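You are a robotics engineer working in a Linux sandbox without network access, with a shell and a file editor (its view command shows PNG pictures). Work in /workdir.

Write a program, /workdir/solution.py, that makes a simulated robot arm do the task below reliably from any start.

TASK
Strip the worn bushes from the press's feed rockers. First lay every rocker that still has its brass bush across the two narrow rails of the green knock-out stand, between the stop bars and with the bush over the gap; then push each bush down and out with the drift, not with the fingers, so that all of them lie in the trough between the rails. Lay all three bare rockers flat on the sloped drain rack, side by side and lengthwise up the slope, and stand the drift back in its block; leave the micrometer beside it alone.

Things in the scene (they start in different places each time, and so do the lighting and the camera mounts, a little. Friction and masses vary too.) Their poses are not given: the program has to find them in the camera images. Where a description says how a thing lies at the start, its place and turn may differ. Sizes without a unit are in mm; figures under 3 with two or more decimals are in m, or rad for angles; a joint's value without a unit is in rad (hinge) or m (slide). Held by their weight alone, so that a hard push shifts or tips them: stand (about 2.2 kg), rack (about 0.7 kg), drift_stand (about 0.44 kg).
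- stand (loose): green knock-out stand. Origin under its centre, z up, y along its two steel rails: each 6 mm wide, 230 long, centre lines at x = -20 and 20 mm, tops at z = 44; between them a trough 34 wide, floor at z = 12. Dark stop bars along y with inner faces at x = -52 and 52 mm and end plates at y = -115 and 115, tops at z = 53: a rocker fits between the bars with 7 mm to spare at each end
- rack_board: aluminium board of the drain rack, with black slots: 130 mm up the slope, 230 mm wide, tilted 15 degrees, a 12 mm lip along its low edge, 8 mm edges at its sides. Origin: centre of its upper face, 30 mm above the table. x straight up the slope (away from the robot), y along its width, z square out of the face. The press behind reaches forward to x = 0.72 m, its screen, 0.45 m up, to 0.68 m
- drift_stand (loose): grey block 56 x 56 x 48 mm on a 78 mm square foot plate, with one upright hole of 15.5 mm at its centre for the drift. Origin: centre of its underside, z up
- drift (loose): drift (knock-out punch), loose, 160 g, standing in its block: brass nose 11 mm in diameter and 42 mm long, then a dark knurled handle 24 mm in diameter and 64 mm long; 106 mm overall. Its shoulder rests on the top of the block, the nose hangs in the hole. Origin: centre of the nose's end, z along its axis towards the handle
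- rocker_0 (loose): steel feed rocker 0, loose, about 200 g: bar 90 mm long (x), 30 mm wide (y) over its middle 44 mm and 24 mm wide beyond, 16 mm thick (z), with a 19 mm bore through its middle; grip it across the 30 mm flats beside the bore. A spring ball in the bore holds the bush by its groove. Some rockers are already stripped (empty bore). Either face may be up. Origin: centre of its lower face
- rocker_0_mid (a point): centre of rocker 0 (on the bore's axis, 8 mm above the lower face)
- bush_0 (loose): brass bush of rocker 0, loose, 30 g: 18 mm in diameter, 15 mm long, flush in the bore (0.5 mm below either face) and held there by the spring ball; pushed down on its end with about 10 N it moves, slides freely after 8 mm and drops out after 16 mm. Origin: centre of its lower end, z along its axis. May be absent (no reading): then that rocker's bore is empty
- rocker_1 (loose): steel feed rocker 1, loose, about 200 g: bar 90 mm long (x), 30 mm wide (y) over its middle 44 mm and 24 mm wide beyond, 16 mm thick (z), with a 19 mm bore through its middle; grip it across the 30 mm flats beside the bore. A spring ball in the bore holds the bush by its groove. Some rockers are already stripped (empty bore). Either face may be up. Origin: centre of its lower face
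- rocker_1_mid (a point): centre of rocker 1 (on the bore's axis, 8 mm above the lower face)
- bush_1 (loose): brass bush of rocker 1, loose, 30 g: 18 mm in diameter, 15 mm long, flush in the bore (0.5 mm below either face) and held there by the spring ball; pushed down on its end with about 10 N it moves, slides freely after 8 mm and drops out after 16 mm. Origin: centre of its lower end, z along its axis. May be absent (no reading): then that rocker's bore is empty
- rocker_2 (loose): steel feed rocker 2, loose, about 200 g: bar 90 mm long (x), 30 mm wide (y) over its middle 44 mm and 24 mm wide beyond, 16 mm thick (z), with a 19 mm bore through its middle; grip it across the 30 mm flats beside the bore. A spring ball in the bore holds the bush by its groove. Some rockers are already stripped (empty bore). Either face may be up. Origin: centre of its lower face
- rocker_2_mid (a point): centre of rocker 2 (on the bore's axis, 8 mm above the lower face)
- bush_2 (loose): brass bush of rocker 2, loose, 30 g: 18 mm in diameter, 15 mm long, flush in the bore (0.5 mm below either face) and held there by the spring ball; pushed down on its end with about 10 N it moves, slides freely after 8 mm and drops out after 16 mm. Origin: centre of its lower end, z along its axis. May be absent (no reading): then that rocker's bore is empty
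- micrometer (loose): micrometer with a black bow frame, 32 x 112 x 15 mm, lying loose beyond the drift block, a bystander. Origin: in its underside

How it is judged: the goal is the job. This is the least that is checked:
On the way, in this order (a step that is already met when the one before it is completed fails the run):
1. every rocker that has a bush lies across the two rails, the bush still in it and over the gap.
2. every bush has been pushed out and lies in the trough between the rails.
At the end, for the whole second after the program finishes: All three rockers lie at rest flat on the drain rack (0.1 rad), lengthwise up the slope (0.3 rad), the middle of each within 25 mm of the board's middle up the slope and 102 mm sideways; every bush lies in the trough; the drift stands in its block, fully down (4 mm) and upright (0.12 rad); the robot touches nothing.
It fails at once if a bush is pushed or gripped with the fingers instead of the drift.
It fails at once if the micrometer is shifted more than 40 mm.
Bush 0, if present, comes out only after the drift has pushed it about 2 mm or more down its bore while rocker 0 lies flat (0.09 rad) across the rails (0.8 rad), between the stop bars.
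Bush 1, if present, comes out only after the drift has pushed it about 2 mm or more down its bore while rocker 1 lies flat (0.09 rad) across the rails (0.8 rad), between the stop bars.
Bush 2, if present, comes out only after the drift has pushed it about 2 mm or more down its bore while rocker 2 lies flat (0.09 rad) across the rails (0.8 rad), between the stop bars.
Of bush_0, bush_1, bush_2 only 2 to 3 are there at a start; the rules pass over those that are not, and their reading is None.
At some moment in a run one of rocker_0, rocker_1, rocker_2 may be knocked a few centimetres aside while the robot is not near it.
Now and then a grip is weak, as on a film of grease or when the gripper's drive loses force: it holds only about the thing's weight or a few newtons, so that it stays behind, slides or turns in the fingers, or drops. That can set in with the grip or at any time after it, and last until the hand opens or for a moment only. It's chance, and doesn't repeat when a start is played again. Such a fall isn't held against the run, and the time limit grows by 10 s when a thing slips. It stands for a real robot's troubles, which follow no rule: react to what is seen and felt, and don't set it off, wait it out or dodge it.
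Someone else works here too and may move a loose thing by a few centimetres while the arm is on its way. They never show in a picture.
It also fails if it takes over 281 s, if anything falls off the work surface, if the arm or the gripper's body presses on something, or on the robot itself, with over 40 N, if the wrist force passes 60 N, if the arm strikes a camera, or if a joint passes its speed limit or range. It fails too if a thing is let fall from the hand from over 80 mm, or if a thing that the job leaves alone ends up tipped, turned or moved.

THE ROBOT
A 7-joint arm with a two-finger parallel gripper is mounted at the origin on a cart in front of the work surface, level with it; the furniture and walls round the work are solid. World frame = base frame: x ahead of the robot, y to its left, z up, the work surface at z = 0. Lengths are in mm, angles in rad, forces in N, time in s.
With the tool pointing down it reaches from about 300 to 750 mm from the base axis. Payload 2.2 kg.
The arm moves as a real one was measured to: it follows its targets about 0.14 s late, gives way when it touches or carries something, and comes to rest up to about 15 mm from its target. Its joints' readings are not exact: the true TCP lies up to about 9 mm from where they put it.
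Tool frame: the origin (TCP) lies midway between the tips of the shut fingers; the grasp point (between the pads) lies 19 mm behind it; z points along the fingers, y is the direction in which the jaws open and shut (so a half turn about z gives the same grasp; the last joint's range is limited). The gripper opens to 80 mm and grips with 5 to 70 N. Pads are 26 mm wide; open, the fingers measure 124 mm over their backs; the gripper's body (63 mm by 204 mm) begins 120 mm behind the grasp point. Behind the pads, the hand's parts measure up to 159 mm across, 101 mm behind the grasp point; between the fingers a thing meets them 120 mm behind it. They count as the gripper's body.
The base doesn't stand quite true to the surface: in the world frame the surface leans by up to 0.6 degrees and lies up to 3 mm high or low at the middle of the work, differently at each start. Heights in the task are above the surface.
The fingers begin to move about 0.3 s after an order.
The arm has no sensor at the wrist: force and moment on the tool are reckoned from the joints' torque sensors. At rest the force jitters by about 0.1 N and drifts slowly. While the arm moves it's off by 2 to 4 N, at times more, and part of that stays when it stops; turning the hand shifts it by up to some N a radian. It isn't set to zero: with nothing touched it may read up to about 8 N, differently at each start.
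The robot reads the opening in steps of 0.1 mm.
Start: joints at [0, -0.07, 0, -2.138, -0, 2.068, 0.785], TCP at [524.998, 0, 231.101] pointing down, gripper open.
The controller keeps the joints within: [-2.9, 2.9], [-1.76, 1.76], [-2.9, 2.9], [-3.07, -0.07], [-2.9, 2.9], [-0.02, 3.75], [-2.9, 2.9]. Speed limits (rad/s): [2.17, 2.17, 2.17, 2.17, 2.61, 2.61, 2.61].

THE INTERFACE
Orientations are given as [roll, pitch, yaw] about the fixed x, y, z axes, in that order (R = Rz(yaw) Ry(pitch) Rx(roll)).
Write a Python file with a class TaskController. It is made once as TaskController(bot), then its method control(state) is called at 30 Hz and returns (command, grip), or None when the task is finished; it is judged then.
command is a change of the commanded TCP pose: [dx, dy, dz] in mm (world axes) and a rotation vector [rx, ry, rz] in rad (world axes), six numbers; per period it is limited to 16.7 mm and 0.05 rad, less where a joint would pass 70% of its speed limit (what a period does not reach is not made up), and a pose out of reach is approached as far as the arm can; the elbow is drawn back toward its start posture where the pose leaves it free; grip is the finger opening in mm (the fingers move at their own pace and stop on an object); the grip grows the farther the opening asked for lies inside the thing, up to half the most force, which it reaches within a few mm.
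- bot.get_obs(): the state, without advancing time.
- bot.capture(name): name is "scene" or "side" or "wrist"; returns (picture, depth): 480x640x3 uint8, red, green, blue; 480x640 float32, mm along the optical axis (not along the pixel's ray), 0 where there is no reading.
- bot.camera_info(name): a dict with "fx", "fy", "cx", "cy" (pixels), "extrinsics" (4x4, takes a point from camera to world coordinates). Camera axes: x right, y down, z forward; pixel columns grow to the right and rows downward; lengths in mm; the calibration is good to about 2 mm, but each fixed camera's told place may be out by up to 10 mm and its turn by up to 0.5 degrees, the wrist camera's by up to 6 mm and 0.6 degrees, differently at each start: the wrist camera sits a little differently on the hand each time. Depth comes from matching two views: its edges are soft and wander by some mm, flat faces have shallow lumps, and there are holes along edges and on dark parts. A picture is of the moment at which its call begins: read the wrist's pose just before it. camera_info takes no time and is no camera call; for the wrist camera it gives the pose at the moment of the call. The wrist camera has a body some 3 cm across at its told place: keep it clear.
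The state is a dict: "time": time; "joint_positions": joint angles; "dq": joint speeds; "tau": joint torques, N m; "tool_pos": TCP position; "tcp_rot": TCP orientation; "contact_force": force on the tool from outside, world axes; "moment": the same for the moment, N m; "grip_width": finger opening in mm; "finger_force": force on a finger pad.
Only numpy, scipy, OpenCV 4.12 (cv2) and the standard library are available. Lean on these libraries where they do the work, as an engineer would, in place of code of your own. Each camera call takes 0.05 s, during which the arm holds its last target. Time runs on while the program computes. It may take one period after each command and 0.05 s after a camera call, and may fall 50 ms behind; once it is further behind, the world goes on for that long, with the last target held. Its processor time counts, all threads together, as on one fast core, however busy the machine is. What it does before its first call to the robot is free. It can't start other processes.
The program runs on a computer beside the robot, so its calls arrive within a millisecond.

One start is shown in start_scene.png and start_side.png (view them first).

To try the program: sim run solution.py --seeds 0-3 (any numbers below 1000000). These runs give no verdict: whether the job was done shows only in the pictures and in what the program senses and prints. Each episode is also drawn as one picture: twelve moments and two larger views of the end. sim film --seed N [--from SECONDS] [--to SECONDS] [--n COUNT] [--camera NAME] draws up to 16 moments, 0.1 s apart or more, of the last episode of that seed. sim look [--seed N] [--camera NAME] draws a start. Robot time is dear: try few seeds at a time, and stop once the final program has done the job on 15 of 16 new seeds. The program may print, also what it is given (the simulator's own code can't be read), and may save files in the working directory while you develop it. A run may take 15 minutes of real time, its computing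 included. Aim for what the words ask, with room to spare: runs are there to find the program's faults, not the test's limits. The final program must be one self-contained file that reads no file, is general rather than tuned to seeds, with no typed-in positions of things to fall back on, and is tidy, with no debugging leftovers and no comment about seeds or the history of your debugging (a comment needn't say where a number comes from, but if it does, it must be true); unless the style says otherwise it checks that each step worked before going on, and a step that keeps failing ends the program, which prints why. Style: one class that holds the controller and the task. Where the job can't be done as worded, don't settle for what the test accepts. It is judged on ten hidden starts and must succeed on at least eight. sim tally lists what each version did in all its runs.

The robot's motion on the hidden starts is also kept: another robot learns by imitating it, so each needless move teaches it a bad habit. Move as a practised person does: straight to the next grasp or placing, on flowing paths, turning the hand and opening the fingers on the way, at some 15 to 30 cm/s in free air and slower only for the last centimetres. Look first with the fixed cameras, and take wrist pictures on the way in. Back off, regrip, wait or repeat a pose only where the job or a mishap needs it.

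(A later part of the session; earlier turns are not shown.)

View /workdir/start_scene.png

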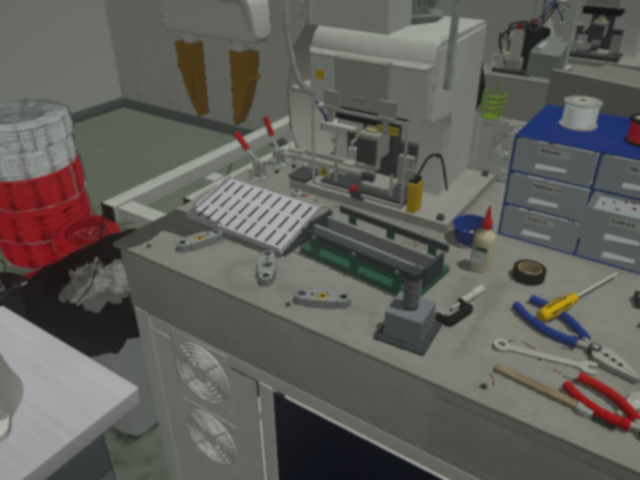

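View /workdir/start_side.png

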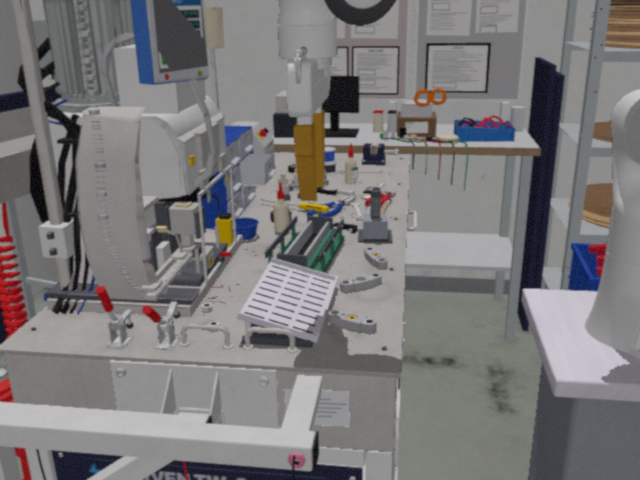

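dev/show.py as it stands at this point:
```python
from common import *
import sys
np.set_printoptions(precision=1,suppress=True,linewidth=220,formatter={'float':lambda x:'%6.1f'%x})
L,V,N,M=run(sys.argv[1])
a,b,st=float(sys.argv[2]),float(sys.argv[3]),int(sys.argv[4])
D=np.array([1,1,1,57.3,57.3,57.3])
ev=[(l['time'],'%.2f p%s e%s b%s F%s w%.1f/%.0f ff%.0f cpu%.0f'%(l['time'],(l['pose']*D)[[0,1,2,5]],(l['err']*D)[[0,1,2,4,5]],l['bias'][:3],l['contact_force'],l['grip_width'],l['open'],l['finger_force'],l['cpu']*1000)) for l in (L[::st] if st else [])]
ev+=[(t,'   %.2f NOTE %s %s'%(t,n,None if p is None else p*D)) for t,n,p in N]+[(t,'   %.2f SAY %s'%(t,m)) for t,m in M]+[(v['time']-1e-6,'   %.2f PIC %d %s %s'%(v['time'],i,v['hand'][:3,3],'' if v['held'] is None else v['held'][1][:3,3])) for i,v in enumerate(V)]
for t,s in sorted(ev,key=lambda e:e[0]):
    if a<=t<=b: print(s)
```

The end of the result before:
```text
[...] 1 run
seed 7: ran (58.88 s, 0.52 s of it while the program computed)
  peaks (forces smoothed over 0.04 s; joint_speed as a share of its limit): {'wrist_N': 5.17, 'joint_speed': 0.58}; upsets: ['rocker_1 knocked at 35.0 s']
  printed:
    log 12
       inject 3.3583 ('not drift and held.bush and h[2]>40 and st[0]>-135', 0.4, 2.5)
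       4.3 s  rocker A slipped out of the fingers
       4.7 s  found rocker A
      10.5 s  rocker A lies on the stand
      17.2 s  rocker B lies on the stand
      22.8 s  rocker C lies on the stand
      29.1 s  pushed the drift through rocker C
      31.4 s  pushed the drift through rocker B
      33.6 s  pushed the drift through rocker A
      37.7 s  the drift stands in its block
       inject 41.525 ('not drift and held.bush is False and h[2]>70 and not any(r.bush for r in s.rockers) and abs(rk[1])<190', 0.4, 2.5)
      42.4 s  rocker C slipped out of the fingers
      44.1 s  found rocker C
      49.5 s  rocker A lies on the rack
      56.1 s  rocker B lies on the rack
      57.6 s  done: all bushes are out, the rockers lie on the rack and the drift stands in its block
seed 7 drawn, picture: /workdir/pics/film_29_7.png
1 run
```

```bash
cd /workdir/dev; python3 show.py 11 46 50.1 3|cut -c1-170; python3 show.py 11 52.6 59 3|cut -c1-170; python3 show.py 12 41.5 58 0|cut -c1-170
```

View /workdir/pics/film_29_7.png

```bash
cd /workdir; sim film --seed 6 --from 48.8 --to 50.3 --n 8 --camera wrist
```

```text
46.05 p[ 583.4 -247.7   31.9   81.0] e[  -0.6    0.4   -3.2    0.0    0.2] b[   8.3  -12.9    1.6] F[  -8.0    0.8    2.1] w26.6/38 ff35 cpu2
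46.15 p[ 583.5 -247.8   31.8   81.0] e[  -0.6    0.5   -3.0    0.1    0.2] b[   7.9  -12.6   -0.4] F[  -7.6    0.8    0.1] w30.1/38 ff0 cpu2
46.25 p[ 583.6 -247.9   29.7   81.0] e[  -0.7    0.6   -1.0    0.1    0.1] b[   7.4  -12.2   -1.2] F[  -7.3    0.6    0.5] w36.7/38 ff1 cpu2
46.35 p[ 583.6 -248.0   28.8   81.0] e[  -0.7    0.7   -0.0    0.1    0.1] b[   7.2  -12.0   -1.1] F[  -7.7    0.1   -2.0] w37.9/38 ff1 cpu2
46.45 p[ 585.5 -248.9   31.6   81.0] e[  -2.7    1.6    0.7    0.3    0.1] b[   6.9  -11.8   -1.1] F[  -6.0   -1.3   -3.0] w38.0/38 ff0 cpu2
46.55 p[ 585.2 -248.7   38.4   81.1] e[  -2.4    1.4    4.5    0.1    0.0] b[   6.5  -11.6   -0.7] F[  -6.7    0.1   -2.8] w38.0/38 ff0 cpu2
46.65 p[ 586.2 -249.5   53.7   81.3] e[  -3.3    2.2    4.0    0.1   -0.1] b[   6.2  -11.3   -0.1] F[  -7.9   -1.3   -3.0] w38.0/38 ff0 cpu2
46.75 p[ 588.2 -250.4   72.9   81.3] e[  -5.3    3.0    0.5    0.5   -0.1] b[   5.1  -10.7    0.2] F[  -6.4   -1.0   -0.5] w38.0/38 ff0 cpu2
46.85 p[ 587.3 -249.7   85.5   81.4] e[  -4.4    2.4    0.6    0.5   -0.2] b[   2.6   -9.4    0.4] F[  -7.9    0.1   -0.5] w38.0/38 ff0 cpu1
46.95 p[ 586.1 -249.6   91.0   81.4] e[  -3.2    2.3    1.6    0.3   -0.3] b[   0.3   -7.9    1.3] F[  -5.9   -1.2   -1.2] w38.0/38 ff0 cpu2
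47.05 p[ 585.6 -249.4   91.7   81.4] e[  -2.8    2.1    1.5    0.3   -0.2] b[  -1.6   -6.4    2.2] F[  -6.0   -1.7   -2.2] w38.0/38 ff0 cpu1
47.15 p[ 584.8 -248.3   90.8   81.4] e[  -1.9    1.0    2.4    0.2   -0.2] b[  -3.1   -5.5    3.6] F[  -5.9   -1.3   -3.7] w38.0/38 ff0 cpu1
   47.22 PIC 42 [ 584.4 -248.2   90.9] 
   47.22 NOTE the rack [ 605.6 -269.1   34.8   -0.6  -14.6   -1.7]
   47.22 NOTE rocker B [ 554.2 -249.6   37.4  -14.6    0.5   87.6]
47.30 p[ 584.4 -248.5   92.0   81.3] e[  -1.5    1.2    1.2    0.1   -0.2] b[  -4.1   -4.9    4.8] F[  -5.3   -0.7   -2.8] w38.0/38 ff0 cpu8
47.40 p[ 584.0 -248.2   92.7   81.3] e[  -1.1    0.8    0.5    0.2   -0.1] b[  -5.0   -4.2    5.1] F[  -5.0    0.1   -1.1] w38.0/37 ff0 cpu23
47.50 p[ 582.4 -247.5   92.0   81.3] e[   0.5    0.2    1.2    0.1   -0.1] b[  -5.1   -4.0    5.6] F[  -5.7    0.1   -1.1] w38.0/37 ff0 cpu20
47.60 p[ 579.4 -248.0   91.8   81.6] e[   0.9    0.5    1.4   -0.0    0.1] b[  -4.7   -3.9    6.0] F[  -5.1   -1.3   -0.9] w38.0/37 ff0 cpu18
47.70 p[ 574.3 -248.1   91.8   83.1] e[  -0.9    0.0    1.3   -0.1    0.3] b[  -4.8   -3.9    6.4] F[  -3.5   -0.7   -0.8] w37.0/37 ff0 cpu17
   47.77 PIC 43 [ 568.6 -247.8   90.6] 
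   47.77 NOTE the rack [ 605.4 -269.2   34.6   -0.6  -14.7   -1.8]
   47.77 NOTE rocker B [ 554.0 -249.5   37.4  -14.7    0.8   88.9]
47.85 p[ 561.4 -248.4   88.3   85.8] e[  -0.6   -0.8    2.1   -0.1    0.5] b[  -5.1   -4.1    7.1] F[  -6.7    0.5   -0.6] w36.7/37 ff0 cpu30
47.95 p[ 555.8 -248.6   85.3   86.9] e[   0.5   -1.0   -0.0   -0.1    0.5] b[  -5.1   -4.5    7.5] F[  -7.1   -1.1    0.5] w36.6/37 ff0 cpu20
48.05 p[ 553.1 -247.8   81.9   87.5] e[   2.1   -1.9   -2.0   -0.1    0.1] b[  -4.5   -5.3    6.8] F[  -6.8    0.3   -0.7] w36.6/37 ff0 cpu25
48.15 p[ 552.5 -247.8   78.4   87.8] e[   2.7   -1.9   -3.4   -0.1    0.0] b[  -3.4   -6.1    5.6] F[  -7.7    0.6    0.2] w36.6/37 ff0 cpu32
48.25 p[ 553.0 -248.4   72.2   88.1] e[   2.2   -1.2   -2.5   -0.0    0.2] b[  -2.4   -6.7    4.4] F[  -5.8   -0.7    0.3] w36.6/37 ff0 cpu21
48.35 p[ 552.4 -248.4   64.7   88.5] e[   2.6   -1.2   -1.1   -0.2    0.3] b[  -1.0   -7.4    3.6] F[  -5.6    1.7   -0.2] w36.6/37 ff0 cpu23
48.45 p[ 552.3 -248.6   60.5   88.7] e[   2.7   -1.0   -1.0   -0.2    0.2] b[   0.8   -8.1    3.0] F[  -6.9    0.1   -0.7] w36.6/37 ff0 cpu20
48.55 p[ 552.7 -248.9   59.8   88.8] e[   2.3   -0.7   -0.9   -0.1    0.1] b[   2.4   -8.6    2.4] F[  -8.2    1.4   -0.2] w36.6/37 ff0 cpu20
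48.65 p[ 552.9 -249.0   59.8   88.8] e[   2.2   -0.6   -0.9   -0.1    0.1] b[   3.8   -9.0    1.8] F[  -8.5    1.5   -0.4] w36.6/37 ff0 cpu20
48.75 p[ 553.2 -249.2   59.8   88.8] e[   1.8   -0.4   -1.0   -0.0    0.1] b[   5.1   -9.3    1.2] F[  -9.0    0.9   -0.1] w36.6/37 ff0 cpu21
48.85 p[ 553.8 -249.4   59.6   88.8] e[   1.2   -0.2   -0.7   -0.0    0.1] b[   6.0   -9.5    0.6] F[  -8.1    0.2   -0.7] w36.6/37 ff0 cpu2
48.95 p[ 554.0 -249.5   58.7   88.8] e[   1.0   -0.2    0.2   -0.1    0.1] b[   6.6   -9.6    0.5] F[  -6.7    0.0   -1.6] w36.6/37 ff0 cpu1
49.05 p[ 554.1 -249.7   56.5   88.8] e[   0.9    0.0    1.0   -0.0    0.1] b[   7.0   -9.6    0.9] F[  -6.2    0.1   -1.2] w36.6/37 ff0 cpu1
49.15 p[ 554.1 -249.8   52.9   88.8] e[   1.0    0.2    0.4   -0.0    0.1] b[   7.4   -9.6    1.1] F[  -7.8   -0.7    0.3] w36.6/37 ff0 cpu2
49.25 p[ 554.0 -250.0   47.9   88.8] e[   1.0    0.4   -0.4   -0.0    0.1] b[   7.8   -9.4    1.1] F[  -6.6   -1.2   -1.9] w36.6/37 ff0 cpu1
49.35 p[ 554.1 -249.9   41.7   88.8] e[   0.9    0.3   -0.4   -0.1    0.1] b[   8.3   -9.3    0.9] F[  -6.8    0.0   -1.3] w36.6/19 ff0 cpu1
49.45 p[ 554.4 -249.8   36.3   88.8] e[   0.7    0.1    0.1   -0.1    0.0] b[   8.8   -9.2    0.8] F[  -7.2   -1.3   -1.9] w36.6/19 ff0 cpu1
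49.55 p[ 554.9 -250.0   33.7   88.8] e[   0.1    0.4    0.1   -0.1    0.0] b[   9.0   -9.0    0.9] F[  -6.8   -2.1   -0.4] w36.6/19 ff0 cpu1
49.65 p[ 555.4 -250.0   33.6   88.8] e[  -0.3    0.4   -0.1   -0.0    0.0] b[   8.8   -8.7    0.9] F[  -6.5   -1.4   -1.2] w35.5/19 ff0 cpu1
49.75 p[ 555.6 -250.1   33.7   88.8] e[  -0.5    0.4   -0.2    0.0    0.0] b[   8.6   -8.4    0.8] F[  -6.4   -1.2   -1.1] w27.4/19 ff9 cpu1
49.85 p[ 555.7 -250.1   33.7   88.8] e[  -0.6    0.5   -0.2    0.0    0.0] b[   8.2   -8.2    0.7] F[  -7.1   -0.6   -1.0] w21.1/19 ff36 cpu2
   49.92 SAY rocker B slipped out of the fingers
49.95 p[ 557.1 -250.4   34.7   88.8] e[  -2.1    0.8   -1.2    0.2    0.0] b[   7.4   -7.8    0.3] F[  -7.4   -1.2   -0.2] w19.8/44 ff26 cpu2
50.05 p[ 557.3 -250.5   34.9   88.8] e[  -2.2    0.9    0.1    0.2    0.0] b[   6.4   -7.4   -0.1] F[  -7.5   -0.7   -0.9] w19.6/44 ff24 cpu2
52.67 p[ 510.4 -248.5  155.1    2.9] e[  -0.4    0.3   -0.0   -0.1   -0.3] b[   7.8   -8.0    2.0] F[  -0.8    4.0    0.8] w44.0/44 ff0 cpu1
   52.73 PIC 45 [ 510.2 -248.9  155.4] 
   52.73 NOTE the rack [ 598.7 -273.5   32.7   -0.3  -14.6   -1.4]
   52.73 NOTE rocker B [ 552.9 -249.9   37.1  -14.6    0.4   89.1]
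   52.73 SAY found rocker B
52.89 p[ 509.6 -249.0  155.1    0.1] e[  -0.9    0.8   -0.1   -0.0    0.0] b[   7.3   -7.5    1.9] F[  -1.4    3.1    0.4] w44.0/37 ff0 cpu23
   52.92 PIC 46 [ 509.6 -248.9  155.0] 
   52.92 NOTE the rack [ 598.8 -273.0   32.8   -0.2  -14.7   -1.4]
   52.92 NOTE rocker B [ 553.0 -249.8   37.2  -14.7    0.5   89.5]
53.04 p[ 509.8 -248.1  154.3    0.3] e[  -0.6   -0.1    0.1   -0.1    0.7] b[   6.9   -7.3    1.9] F[  -1.2    3.0   -0.3] w44.0/37 ff0 cpu31
53.14 p[ 510.8 -246.7  152.9    2.2] e[  -0.6   -1.5    0.2   -0.1    0.7] b[   6.6   -7.9    2.0] F[  -0.9    2.4   -1.0] w44.0/37 ff0 cpu21
53.24 p[ 513.5 -247.3  151.0    5.2] e[  -1.9   -1.0    0.0    0.0    0.6] b[   5.9   -8.7    2.1] F[  -0.4    2.3    0.5] w39.4/37 ff0 cpu28
53.34 p[ 516.0 -249.0  148.7    8.9] e[  -2.5    0.6   -0.4   -0.0    0.7] b[   4.7   -8.6    1.9] F[  -1.4    1.7    1.1] w37.0/37 ff0 cpu32
53.44 p[ 519.5 -248.3  145.5   13.6] e[  -3.6   -0.1   -0.4    0.0    0.6] b[   3.2   -8.5    1.7] F[  -1.9    3.2    1.2] w36.7/37 ff0 cpu27
53.54 p[ 521.7 -248.4  141.2   19.0] e[  -3.1   -0.2    0.2    0.0    0.5] b[   1.7   -8.6    1.7] F[  -2.1    1.4    1.7] w36.6/37 ff0 cpu30
53.64 p[ 523.7 -249.0  137.1   24.8] e[  -2.1    0.3    0.1    0.0    0.6] b[   0.8   -8.5    1.8] F[  -4.3    2.1   -0.4] w36.6/37 ff0 cpu32
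53.74 p[ 527.4 -248.5  133.1   31.2] e[  -2.6   -0.3   -0.4    0.1    0.6] b[  -0.2   -8.5    1.7] F[  -3.4    0.8    0.0] w36.6/37 ff0 cpu29
53.84 p[ 530.5 -247.9  128.0   37.9] e[  -2.3   -1.0   -0.0    0.1    0.5] b[  -1.2   -8.9    1.6] F[  -3.6    1.7   -0.7] w36.6/37 ff0 cpu28
53.94 p[ 533.2 -248.1  123.1   44.8] e[  -1.6   -0.9    0.1   -0.0    0.4] b[  -1.9   -9.3    1.7] F[  -4.2    2.1   -1.2] w36.6/37 ff0 cpu29
   54.04 PIC 47 [ 536.3 -249.3  118.7] 
   54.04 NOTE the rack [ 603.9 -268.0   34.4   -0.4  -14.6   -1.4]
   54.04 NOTE rocker B [ 552.6 -249.0   37.4  -14.6    0.3   88.2]
54.09 p[ 537.5 -249.9  116.3   55.0] e[  -0.7    0.7   -0.3   -0.2    0.3] b[  -2.4   -9.3    1.6] F[  -4.0    2.9    0.6] w36.6/37 ff0 cpu69
54.19 p[ 538.7 -249.9  111.8   60.1] e[   1.3    0.5   -0.3   -0.5    1.7] b[  -2.0   -9.0    1.5] F[  -5.4    2.4   -0.3] w36.6/37 ff0 cpu28
54.29 p[ 543.4 -248.1  108.5   66.6] e[  -0.3   -1.4   -1.3   -0.4    1.3] b[  -1.9   -9.3    1.0] F[  -5.7    0.8    1.3] w36.6/37 ff0 cpu27
54.39 p[ 546.7 -248.9  104.1   73.1] e[  -0.4   -0.2   -0.8   -0.1    0.3] b[  -2.2   -9.8    0.5] F[  -5.7    1.4    0.0] w36.6/37 ff0 cpu27
54.49 p[ 546.6 -250.7   99.1   77.3] e[   2.4    1.9    0.8   -0.4    0.5] b[  -1.4   -9.0    0.6] F[  -7.5    0.9   -1.7] w36.6/37 ff0 cpu35
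54.59 p[ 550.4 -248.0   96.6   81.0] e[   0.3   -0.6    0.4   -0.3    0.5] b[  -0.9   -8.8    0.9] F[  -6.5    0.4   -1.0] w36.6/37 ff0 cpu33
54.69 p[ 552.6 -247.9   92.2   84.3] e[  -0.7   -1.1   -0.0   -0.0    0.1] b[  -1.1   -9.1    0.9] F[  -5.4   -0.5    0.6] w36.6/37 ff0 cpu36
54.79 p[ 550.5 -250.9   83.7   86.3] e[   2.4    1.9   -0.2   -0.3    0.4] b[  -0.7   -8.9    0.9] F[  -6.4   -3.4   -0.6] w36.6/37 ff0 cpu32
54.89 p[ 551.8 -249.2   74.0   87.4] e[   1.7    0.1   -1.0   -0.3    0.5] b[   0.0   -8.6    0.6] F[  -7.9   -1.1    0.7] w36.6/37 ff0 cpu29
54.99 p[ 553.3 -247.2   65.1   88.2] e[   0.3   -1.9   -0.9   -0.2   -0.1] b[   0.3   -9.5    0.1] F[  -7.5    0.3   -0.7] w36.6/37 ff0 cpu2
55.09 p[ 552.2 -249.2   59.0   88.2] e[   1.4    0.1    0.3   -0.2   -0.0] b[   0.9   -9.8   -0.0] F[  -7.8    0.1    0.2] w36.6/37 ff0 cpu2
55.19 p[ 552.7 -249.4   55.9   88.1] e[   0.9    0.4    1.5   -0.1    0.0] b[   1.4   -9.6    0.5] F[  -5.8   -1.5   -1.8] w36.6/37 ff0 cpu2
55.29 p[ 552.9 -249.5   53.2   88.1] e[   0.8    0.4    0.1   -0.1    0.1] b[   1.7   -9.5    0.8] F[  -5.7   -1.5   -1.2] w36.6/37 ff0 cpu2
55.39 p[ 553.0 -249.7   48.8   88.0] e[   0.7    0.6   -1.3   -0.1    0.1] b[   2.0   -9.3    0.4] F[  -6.0   -1.4   -0.9] w36.6/37 ff0 cpu3
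55.49 p[ 552.7 -249.6   42.0   88.0] e[   0.9    0.6   -0.7   -0.1    0.1] b[   2.4   -9.0   -0.1] F[  -7.0   -0.0   -2.5] w36.6/19 ff0 cpu2
55.59 p[ 552.2 -249.2   35.9   88.1] e[   1.4    0.2    0.4   -0.2    0.1] b[   3.2   -8.8   -0.1] F[  -6.4   -2.1   -1.7] w36.6/19 ff0 cpu2
55.69 p[ 552.1 -249.1   33.5   88.1] e[   1.5    0.1    0.2   -0.2    0.1] b[   4.2   -8.8    0.2] F[  -6.3   -1.4   -0.8] w36.6/19 ff0 cpu2
55.79 p[ 552.7 -249.2   33.7   88.1] e[   1.0    0.1   -0.2   -0.1    0.1] b[   5.0   -8.7    0.1] F[  -7.5   -1.3   -0.1] w35.5/19 ff0 cpu1
55.89 p[ 553.3 -249.2   34.1   88.1] e[   0.3    0.1   -0.6    0.0    0.1] b[   5.4   -8.7   -0.2] F[  -8.5   -1.0   -0.1] w27.4/19 ff8 cpu3
55.99 p[ 553.3 -249.2   34.0   88.1] e[   0.3    0.1   -0.5    0.0    0.0] b[   5.6   -8.6   -0.2] F[  -8.1   -0.8    0.6] w20.9/19 ff32 cpu2
   56.06 SAY rocker B slipped out of the fingers
56.09 p[ 554.5 -249.5   34.9   88.1] e[  -0.9    0.4   -1.4    0.2    0.0] b[   5.3   -8.4   -0.5] F[ -11.8   -0.2    4.5] w19.5/44 ff14 cpu4
56.19 p[ 555.1 -249.9   36.4   88.1] e[  -1.5    0.8   -1.4    0.3    0.1] b[   4.8   -8.1   -1.2] F[  -9.8    0.2    3.6] w19.1/44 ff3 cpu2
56.29 p[ 555.2 -249.6   38.7   88.1] e[  -1.6    0.5    0.1    0.2    0.0] b[   4.4   -7.9   -1.3] F[  -7.5   -1.8   -1.4] w19.0/44 ff0 cpu3
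56.39 p[ 555.6 -249.2   45.3   88.3] e[  -1.9    0.1    1.7   -0.0   -0.1] b[   4.2   -7.9   -1.1] F[  -6.2    0.1   -1.7] w20.1/44 ff0 cpu3
   56.46 PIC 48 [ 556.6 -249.7   53.2] 
   56.46 NOTE the rack [ 605.8 -267.5   35.0   -0.7  -14.7   -1.4]
   56.46 NOTE rocker B [ 553.6 -249.3   37.6  -14.7    0.7   88.6]
   56.46 SAY found rocker B
   56.61 PIC 49 [ 557.4 -250.5   73.2] 
   56.61 NOTE the rack [ 604.9 -267.8   34.6   -0.7  -14.6   -1.4]
   56.61 NOTE rocker B [ 553.6 -249.8   37.5  -14.6    0.7   88.5]
56.66 p[ 557.0 -250.3   78.4   88.6] e[  -3.2    1.2    2.0    0.3   -0.4] b[   3.0   -7.5   -0.3] F[  -7.0   -0.7   -0.4] w42.5/37 ff0 cpu77
56.76 p[ 556.7 -250.0   85.3   88.7] e[  -2.8    0.8    2.3    0.3   -0.4] b[   1.7   -7.2    0.7] F[  -5.1   -0.6    0.1] w43.8/37 ff0 cpu32
56.86 p[ 555.2 -249.4   83.7   88.7] e[  -0.9    0.1    0.6    0.1   -0.2] b[   1.0   -7.0    1.1] F[  -6.4   -0.8   -1.3] w43.9/37 ff0 cpu37
56.96 p[ 553.6 -248.8   79.9   88.6] e[   1.0   -0.6   -1.4   -0.1   -0.1] b[   1.3   -7.1    0.9] F[  -6.2   -1.2   -0.2] w39.4/37 ff0 cpu3
57.06 p[ 554.9 -249.4   74.0   88.5] e[  -0.3   -0.2   -2.1    0.1    0.0] b[   1.3   -7.2    0.2] F[  -6.9   -0.8    0.3] w37.0/37 ff0 cpu3
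57.16 p[ 553.9 -248.9   64.2   88.5] e[   0.7   -1.0    0.9    0.0    0.1] b[   1.4   -7.4    0.2] F[  -6.0   -0.4   -0.7] w36.7/37 ff0 cpu5
57.26 p[ 553.1 -248.8   56.3   88.4] e[   1.6   -1.2    0.6   -0.2    0.2] b[   1.9   -7.9    0.5] F[  -6.2   -0.2   -1.3] w36.6/37 ff0 cpu2
57.36 p[ 553.9 -249.6   51.0   88.4] e[   0.7   -0.3   -1.1    0.0    0.2] b[   2.4   -8.1    0.2] F[  -6.8   -0.5   -2.0] w36.6/37 ff0 cpu3
57.46 p[ 553.9 -249.4   43.9   88.4] e[   0.8   -0.5   -0.4   -0.0    0.1] b[   2.6   -8.3   -0.1] F[  -7.3   -0.7   -1.8] w36.6/19 ff0 cpu2
57.56 p[ 553.0 -249.0   37.5   88.4] e[   1.6   -0.9    0.5   -0.2    0.1] b[   3.4   -8.8    0.1] F[  -6.4   -1.3   -1.4] w36.6/19 ff0 cpu3
57.66 p[ 553.1 -249.2   34.6   88.4] e[   1.5   -0.7   -0.2   -0.1    0.1] b[   4.5   -9.3    0.1] F[  -6.5    0.2    0.1] w36.6/19 ff0 cpu4
57.76 p[ 553.4 -249.4   34.1   88.5] e[   1.3   -0.5   -0.5   -0.1    0.1] b[   5.4   -9.6   -0.2] F[  -6.2    0.2   -0.1] w36.6/19 ff0 cpu3
57.86 p[ 553.9 -249.5   34.3   88.5] e[   0.8   -0.4   -0.7    0.0    0.1] b[   6.1   -9.9   -0.6] F[  -5.0   -0.5   -0.7] w30.4/19 ff1 cpu2
57.96 p[ 554.9 -249.7   34.7   88.5] e[  -0.2   -0.2   -1.1    0.1    0.0] b[   6.0  -10.0   -1.3] F[  -3.3    0.9    3.1] w21.9/19 ff8 cpu2
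58.06 p[ 556.4 -250.3   35.7   88.5] e[  -1.8    0.4   -2.1    0.3    0.0] b[   4.9   -9.8   -2.7] F[  -7.0   -1.0    1.6] w19.4/19 ff3 cpu2
58.16 p[ 556.5 -250.4   35.5   88.5] e[  -1.8    0.5   -1.9    0.3    0.0] b[   3.8   -9.5   -3.9] F[  -5.4   -0.4    1.7] w19.1/19 ff3 cpu2
58.26 p[ 556.4 -250.4   35.4   88.5] e[  -1.7    0.5   -1.8    0.3    0.0] b[   2.6   -9.2   -5.1] F[  -5.1    0.1    2.2] w19.1/19 ff3 cpu4
58.36 p[ 556.3 -250.4   35.3   88.5] e[  -1.7    0.5   -1.7    0.3    0.0] b[   1.5   -8.9   -6.2] F[  -5.1    0.1    2.2] w19.1/19 ff3 cpu2
58.46 p[ 556.1 -250.2   34.8   88.5] e[  -1.5    0.3   -1.2    0.3    0.0] b[   0.5   -8.7   -7.1] F[  -4.7    0.6    3.9] w19.1/19 ff3 cpu5
58.56 p[ 556.1 -250.2   34.8   88.5] e[  -1.5    0.3   -1.2    0.3    0.0] b[  -0.5   -8.5   -7.9] F[  -5.0    0.7    3.8] w19.1/37 ff3 cpu3
58.66 p[ 556.1 -250.2   34.8   88.5] e[  -1.5    0.3   -1.2    0.3    0.0] b[  -1.4   -8.3   -8.7] F[  -5.0    0.7    3.5] w19.1/37 ff3 cpu2
58.76 p[ 556.1 -250.3   34.8   88.5] e[  -1.5    0.3   -1.2    0.3    0.0] b[  -2.4   -8.0   -9.5] F[  -5.4    0.9    3.6] w19.1/37 ff3 cpu3
58.86 p[ 555.8 -250.3   34.3   88.5] e[  -1.2    0.4   -0.7    0.2    0.0] b[  -3.3   -7.8  -10.1] F[  -5.7    0.1    1.1] w22.4/37 ff2 cpu2
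   58.89 SAY the fingers did not close on rocker B
58.96 p[ 556.1 -250.6   34.1   88.5] e[  -1.5    0.7   -0.5    0.3    0.0] b[  -4.1   -7.5  -10.4] F[  -4.7   -0.1    5.0] w31.4/37 ff4 cpu4
   41.56 PIC 46 [ 557.1 -218.8   87.7] [  -0.1    0.0   12.8]
   41.56 NOTE the rack [ 565.4  -40.2   33.8   -0.2  -15.2    0.5]
   41.88 PIC 47 [ 557.4 -139.8   87.0] [   0.4    0.0   12.9]
   41.88 NOTE the rack [ 567.0  -40.5   34.8   -0.1  -15.4    0.4]
   41.99 PIC 48 [ 554.1 -123.8   88.1] [   0.6    0.0   12.9]
   41.99 NOTE the rack [ 567.3  -40.7   34.9   -0.1  -15.3    0.3]
   42.11 PIC 49 [ 557.0 -114.8   89.3] [   0.6    0.0   12.9]
   42.11 NOTE the rack [ 565.6  -38.5   34.9   -0.1  -15.3   -0.7]
   42.42 SAY rocker C slipped out of the fingers
   42.83 PIC 50 [ 554.8 -105.1   61.8] 
   42.83 NOTE the stand None
   42.83 NOTE the rack [ 566.2  -40.4   35.3   -0.1  -15.3   -0.7]
   44.07 PIC 51 [ 509.9 -108.5  158.4] 
   44.07 NOTE the stand [ 553.7 -286.6    4.7   -0.1   -0.3   -3.1]
   44.07 NOTE the rack [ 565.3  -35.4   34.3   -0.1  -15.3   -0.9]
   44.07 NOTE rocker A [ 549.4 -231.9   64.8   -0.1   -0.3   -8.7]
   44.07 NOTE rocker B [ 554.8 -286.4   64.6   -0.1   -0.3   -2.3]
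   44.07 NOTE rocker C [ 541.7  -97.9   44.7   -2.5  -15.1    8.4]
   44.07 SAY found rocker C
   44.38 PIC 52 [ 509.2 -117.2  152.2] 
   44.38 NOTE the stand [ 553.6 -286.7    4.6   -0.1   -0.3   -3.2]
   44.38 NOTE rocker A [ 548.8 -231.9   64.7   -0.0   -0.3   -9.4]
   44.38 NOTE rocker B [ 555.4 -286.2   64.6   -0.1   -0.3   -2.3]
   44.80 PIC 53 [ 531.5 -184.1  117.2] 
   44.80 NOTE the stand [ 553.2 -287.2    4.4   -0.1   -0.2   -3.2]
   44.80 NOTE rocker A [ 548.7 -232.3   64.4   -0.0   -0.2   -9.2]
   44.80 NOTE rocker B [ 553.6 -286.8   64.6   -0.1   -0.2   -2.6]
   45.05 PIC 54 [ 545.6 -223.4   97.5] 
   45.05 NOTE the stand [ 552.7 -288.1    4.2   -0.1   -0.2   -3.3]
   45.05 NOTE rocker A [ 549.0 -232.8   64.2   -0.0   -0.2   -8.7]
   45.05 NOTE rocker B [ 553.1 -287.0   64.3   -0.1   -0.2   -2.0]
   47.27 PIC 55 [ 556.2 -143.6   88.0] [  -0.6    0.0   13.1]
   47.27 NOTE the rack [ 565.3  -39.5   34.8   -0.1  -15.3   -0.9]
   47.27 NOTE rocker C [ 541.8  -96.8   45.1   -2.0  -15.2    6.3]
   47.55 PIC 56 [ 557.1  -73.8   88.6] [  -0.1    0.0   13.1]
   47.55 NOTE the rack [ 567.0  -33.9   35.6   -0.0  -15.3   -0.8]
   49.33 PIC 57 [ 556.2  -33.9   35.9] 
   49.33 NOTE the rack [ 567.5  -32.2   36.0    0.0  -15.3   -0.9]
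   49.33 NOTE rocker A [ 549.6  -33.8   47.6   -0.1  -15.3   -0.2]
   49.33 NOTE rocker C [ 543.6  -94.9   46.1   -2.7  -15.1    9.6]
   49.48 SAY rocker A lies on the rack
   50.62 PIC 58 [ 551.3 -179.3   95.8] 
   50.62 NOTE the stand [ 553.1 -287.0    4.8   -0.1   -0.2   -3.4]
   50.62 NOTE rocker B [ 553.9 -286.3   64.8   -0.1   -0.2   -2.5]
   51.07 PIC 59 [ 553.3 -272.2   92.0] 
   51.07 NOTE the stand [ 551.9 -287.7    4.0   -0.1   -0.2   -3.2]
   51.07 NOTE rocker B [ 552.9 -288.0   64.2   -0.1   -0.2   -2.6]
   53.85 PIC 60 [ 558.2  -81.8   88.7] [  -0.8    0.0   13.4]
   53.85 NOTE the rack [ 567.0  -34.1   35.5   -0.1  -15.3   -0.6]
   53.85 NOTE rocker A [ 544.2  -35.6   45.8    0.2  -15.3   -1.5]
   54.13 PIC 61 [ 557.8  -11.9   88.4] [  -0.8    0.0   13.3]
   54.13 NOTE the rack [ 568.0  -35.1   36.2   -0.0  -15.3   -0.7]
   54.13 NOTE rocker C [ 543.7  -95.7   46.3   -2.5  -15.1    8.9]
   55.95 PIC 62 [ 559.5   29.9   36.8] 
   55.95 NOTE the rack [ 568.4  -28.8   36.4    0.1  -15.4   -0.7]
   55.95 NOTE rocker B [ 551.9   29.9   48.3   -0.2  -15.4    0.4]
   55.95 NOTE rocker A [ 545.2  -33.3   46.4   -0.5  -15.3    1.3]
   56.13 SAY rocker B lies on the rack
   57.40 PIC 63 [ 525.8  -25.5  156.9] 
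   57.40 NOTE the rack [ 566.9  -36.0   35.5   -0.0  -15.4   -0.8]
   57.40 NOTE rocker A [ 544.2  -35.7   45.7   -0.1  -15.4   -0.5]
   57.40 NOTE rocker B [ 545.3   27.1   45.9   -0.1  -15.4   -0.6]
   57.40 NOTE rocker C [ 544.0  -96.4   46.0   -2.4  -15.2    8.4]
   57.58 SAY done: all bushes are out, the rockers lie on the rack and the drift stands in its block
```

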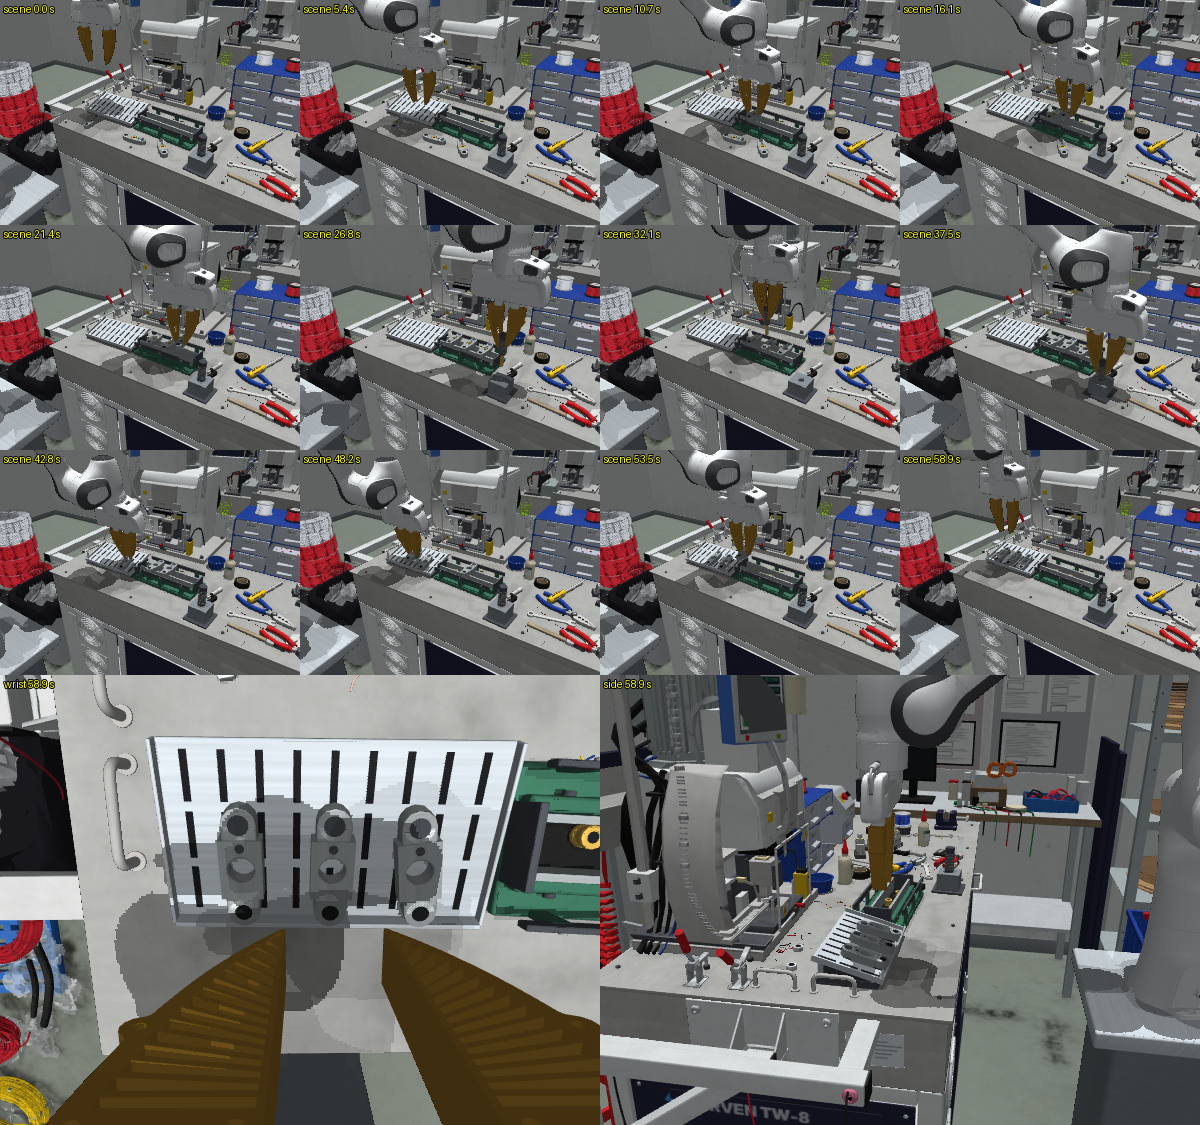

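```text
picture: /workdir/pics/part_2_6.png
```

View /workdir/pics/part_2_6.png

```bash
cd /workdir; sim film --seed 6 --from 49.5 --to 50.1 --n 6 --camera side
```

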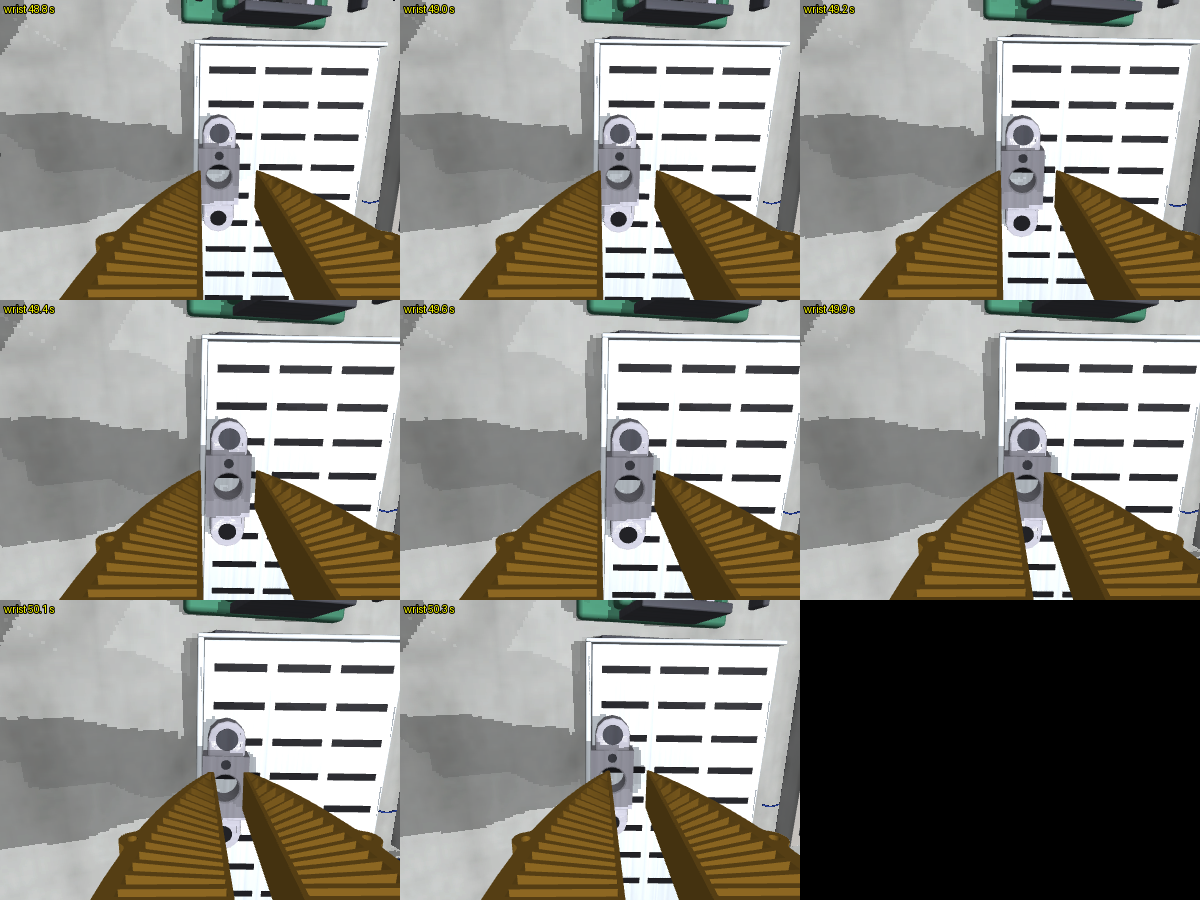

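```text
picture: /workdir/pics/part_3_6.png
```

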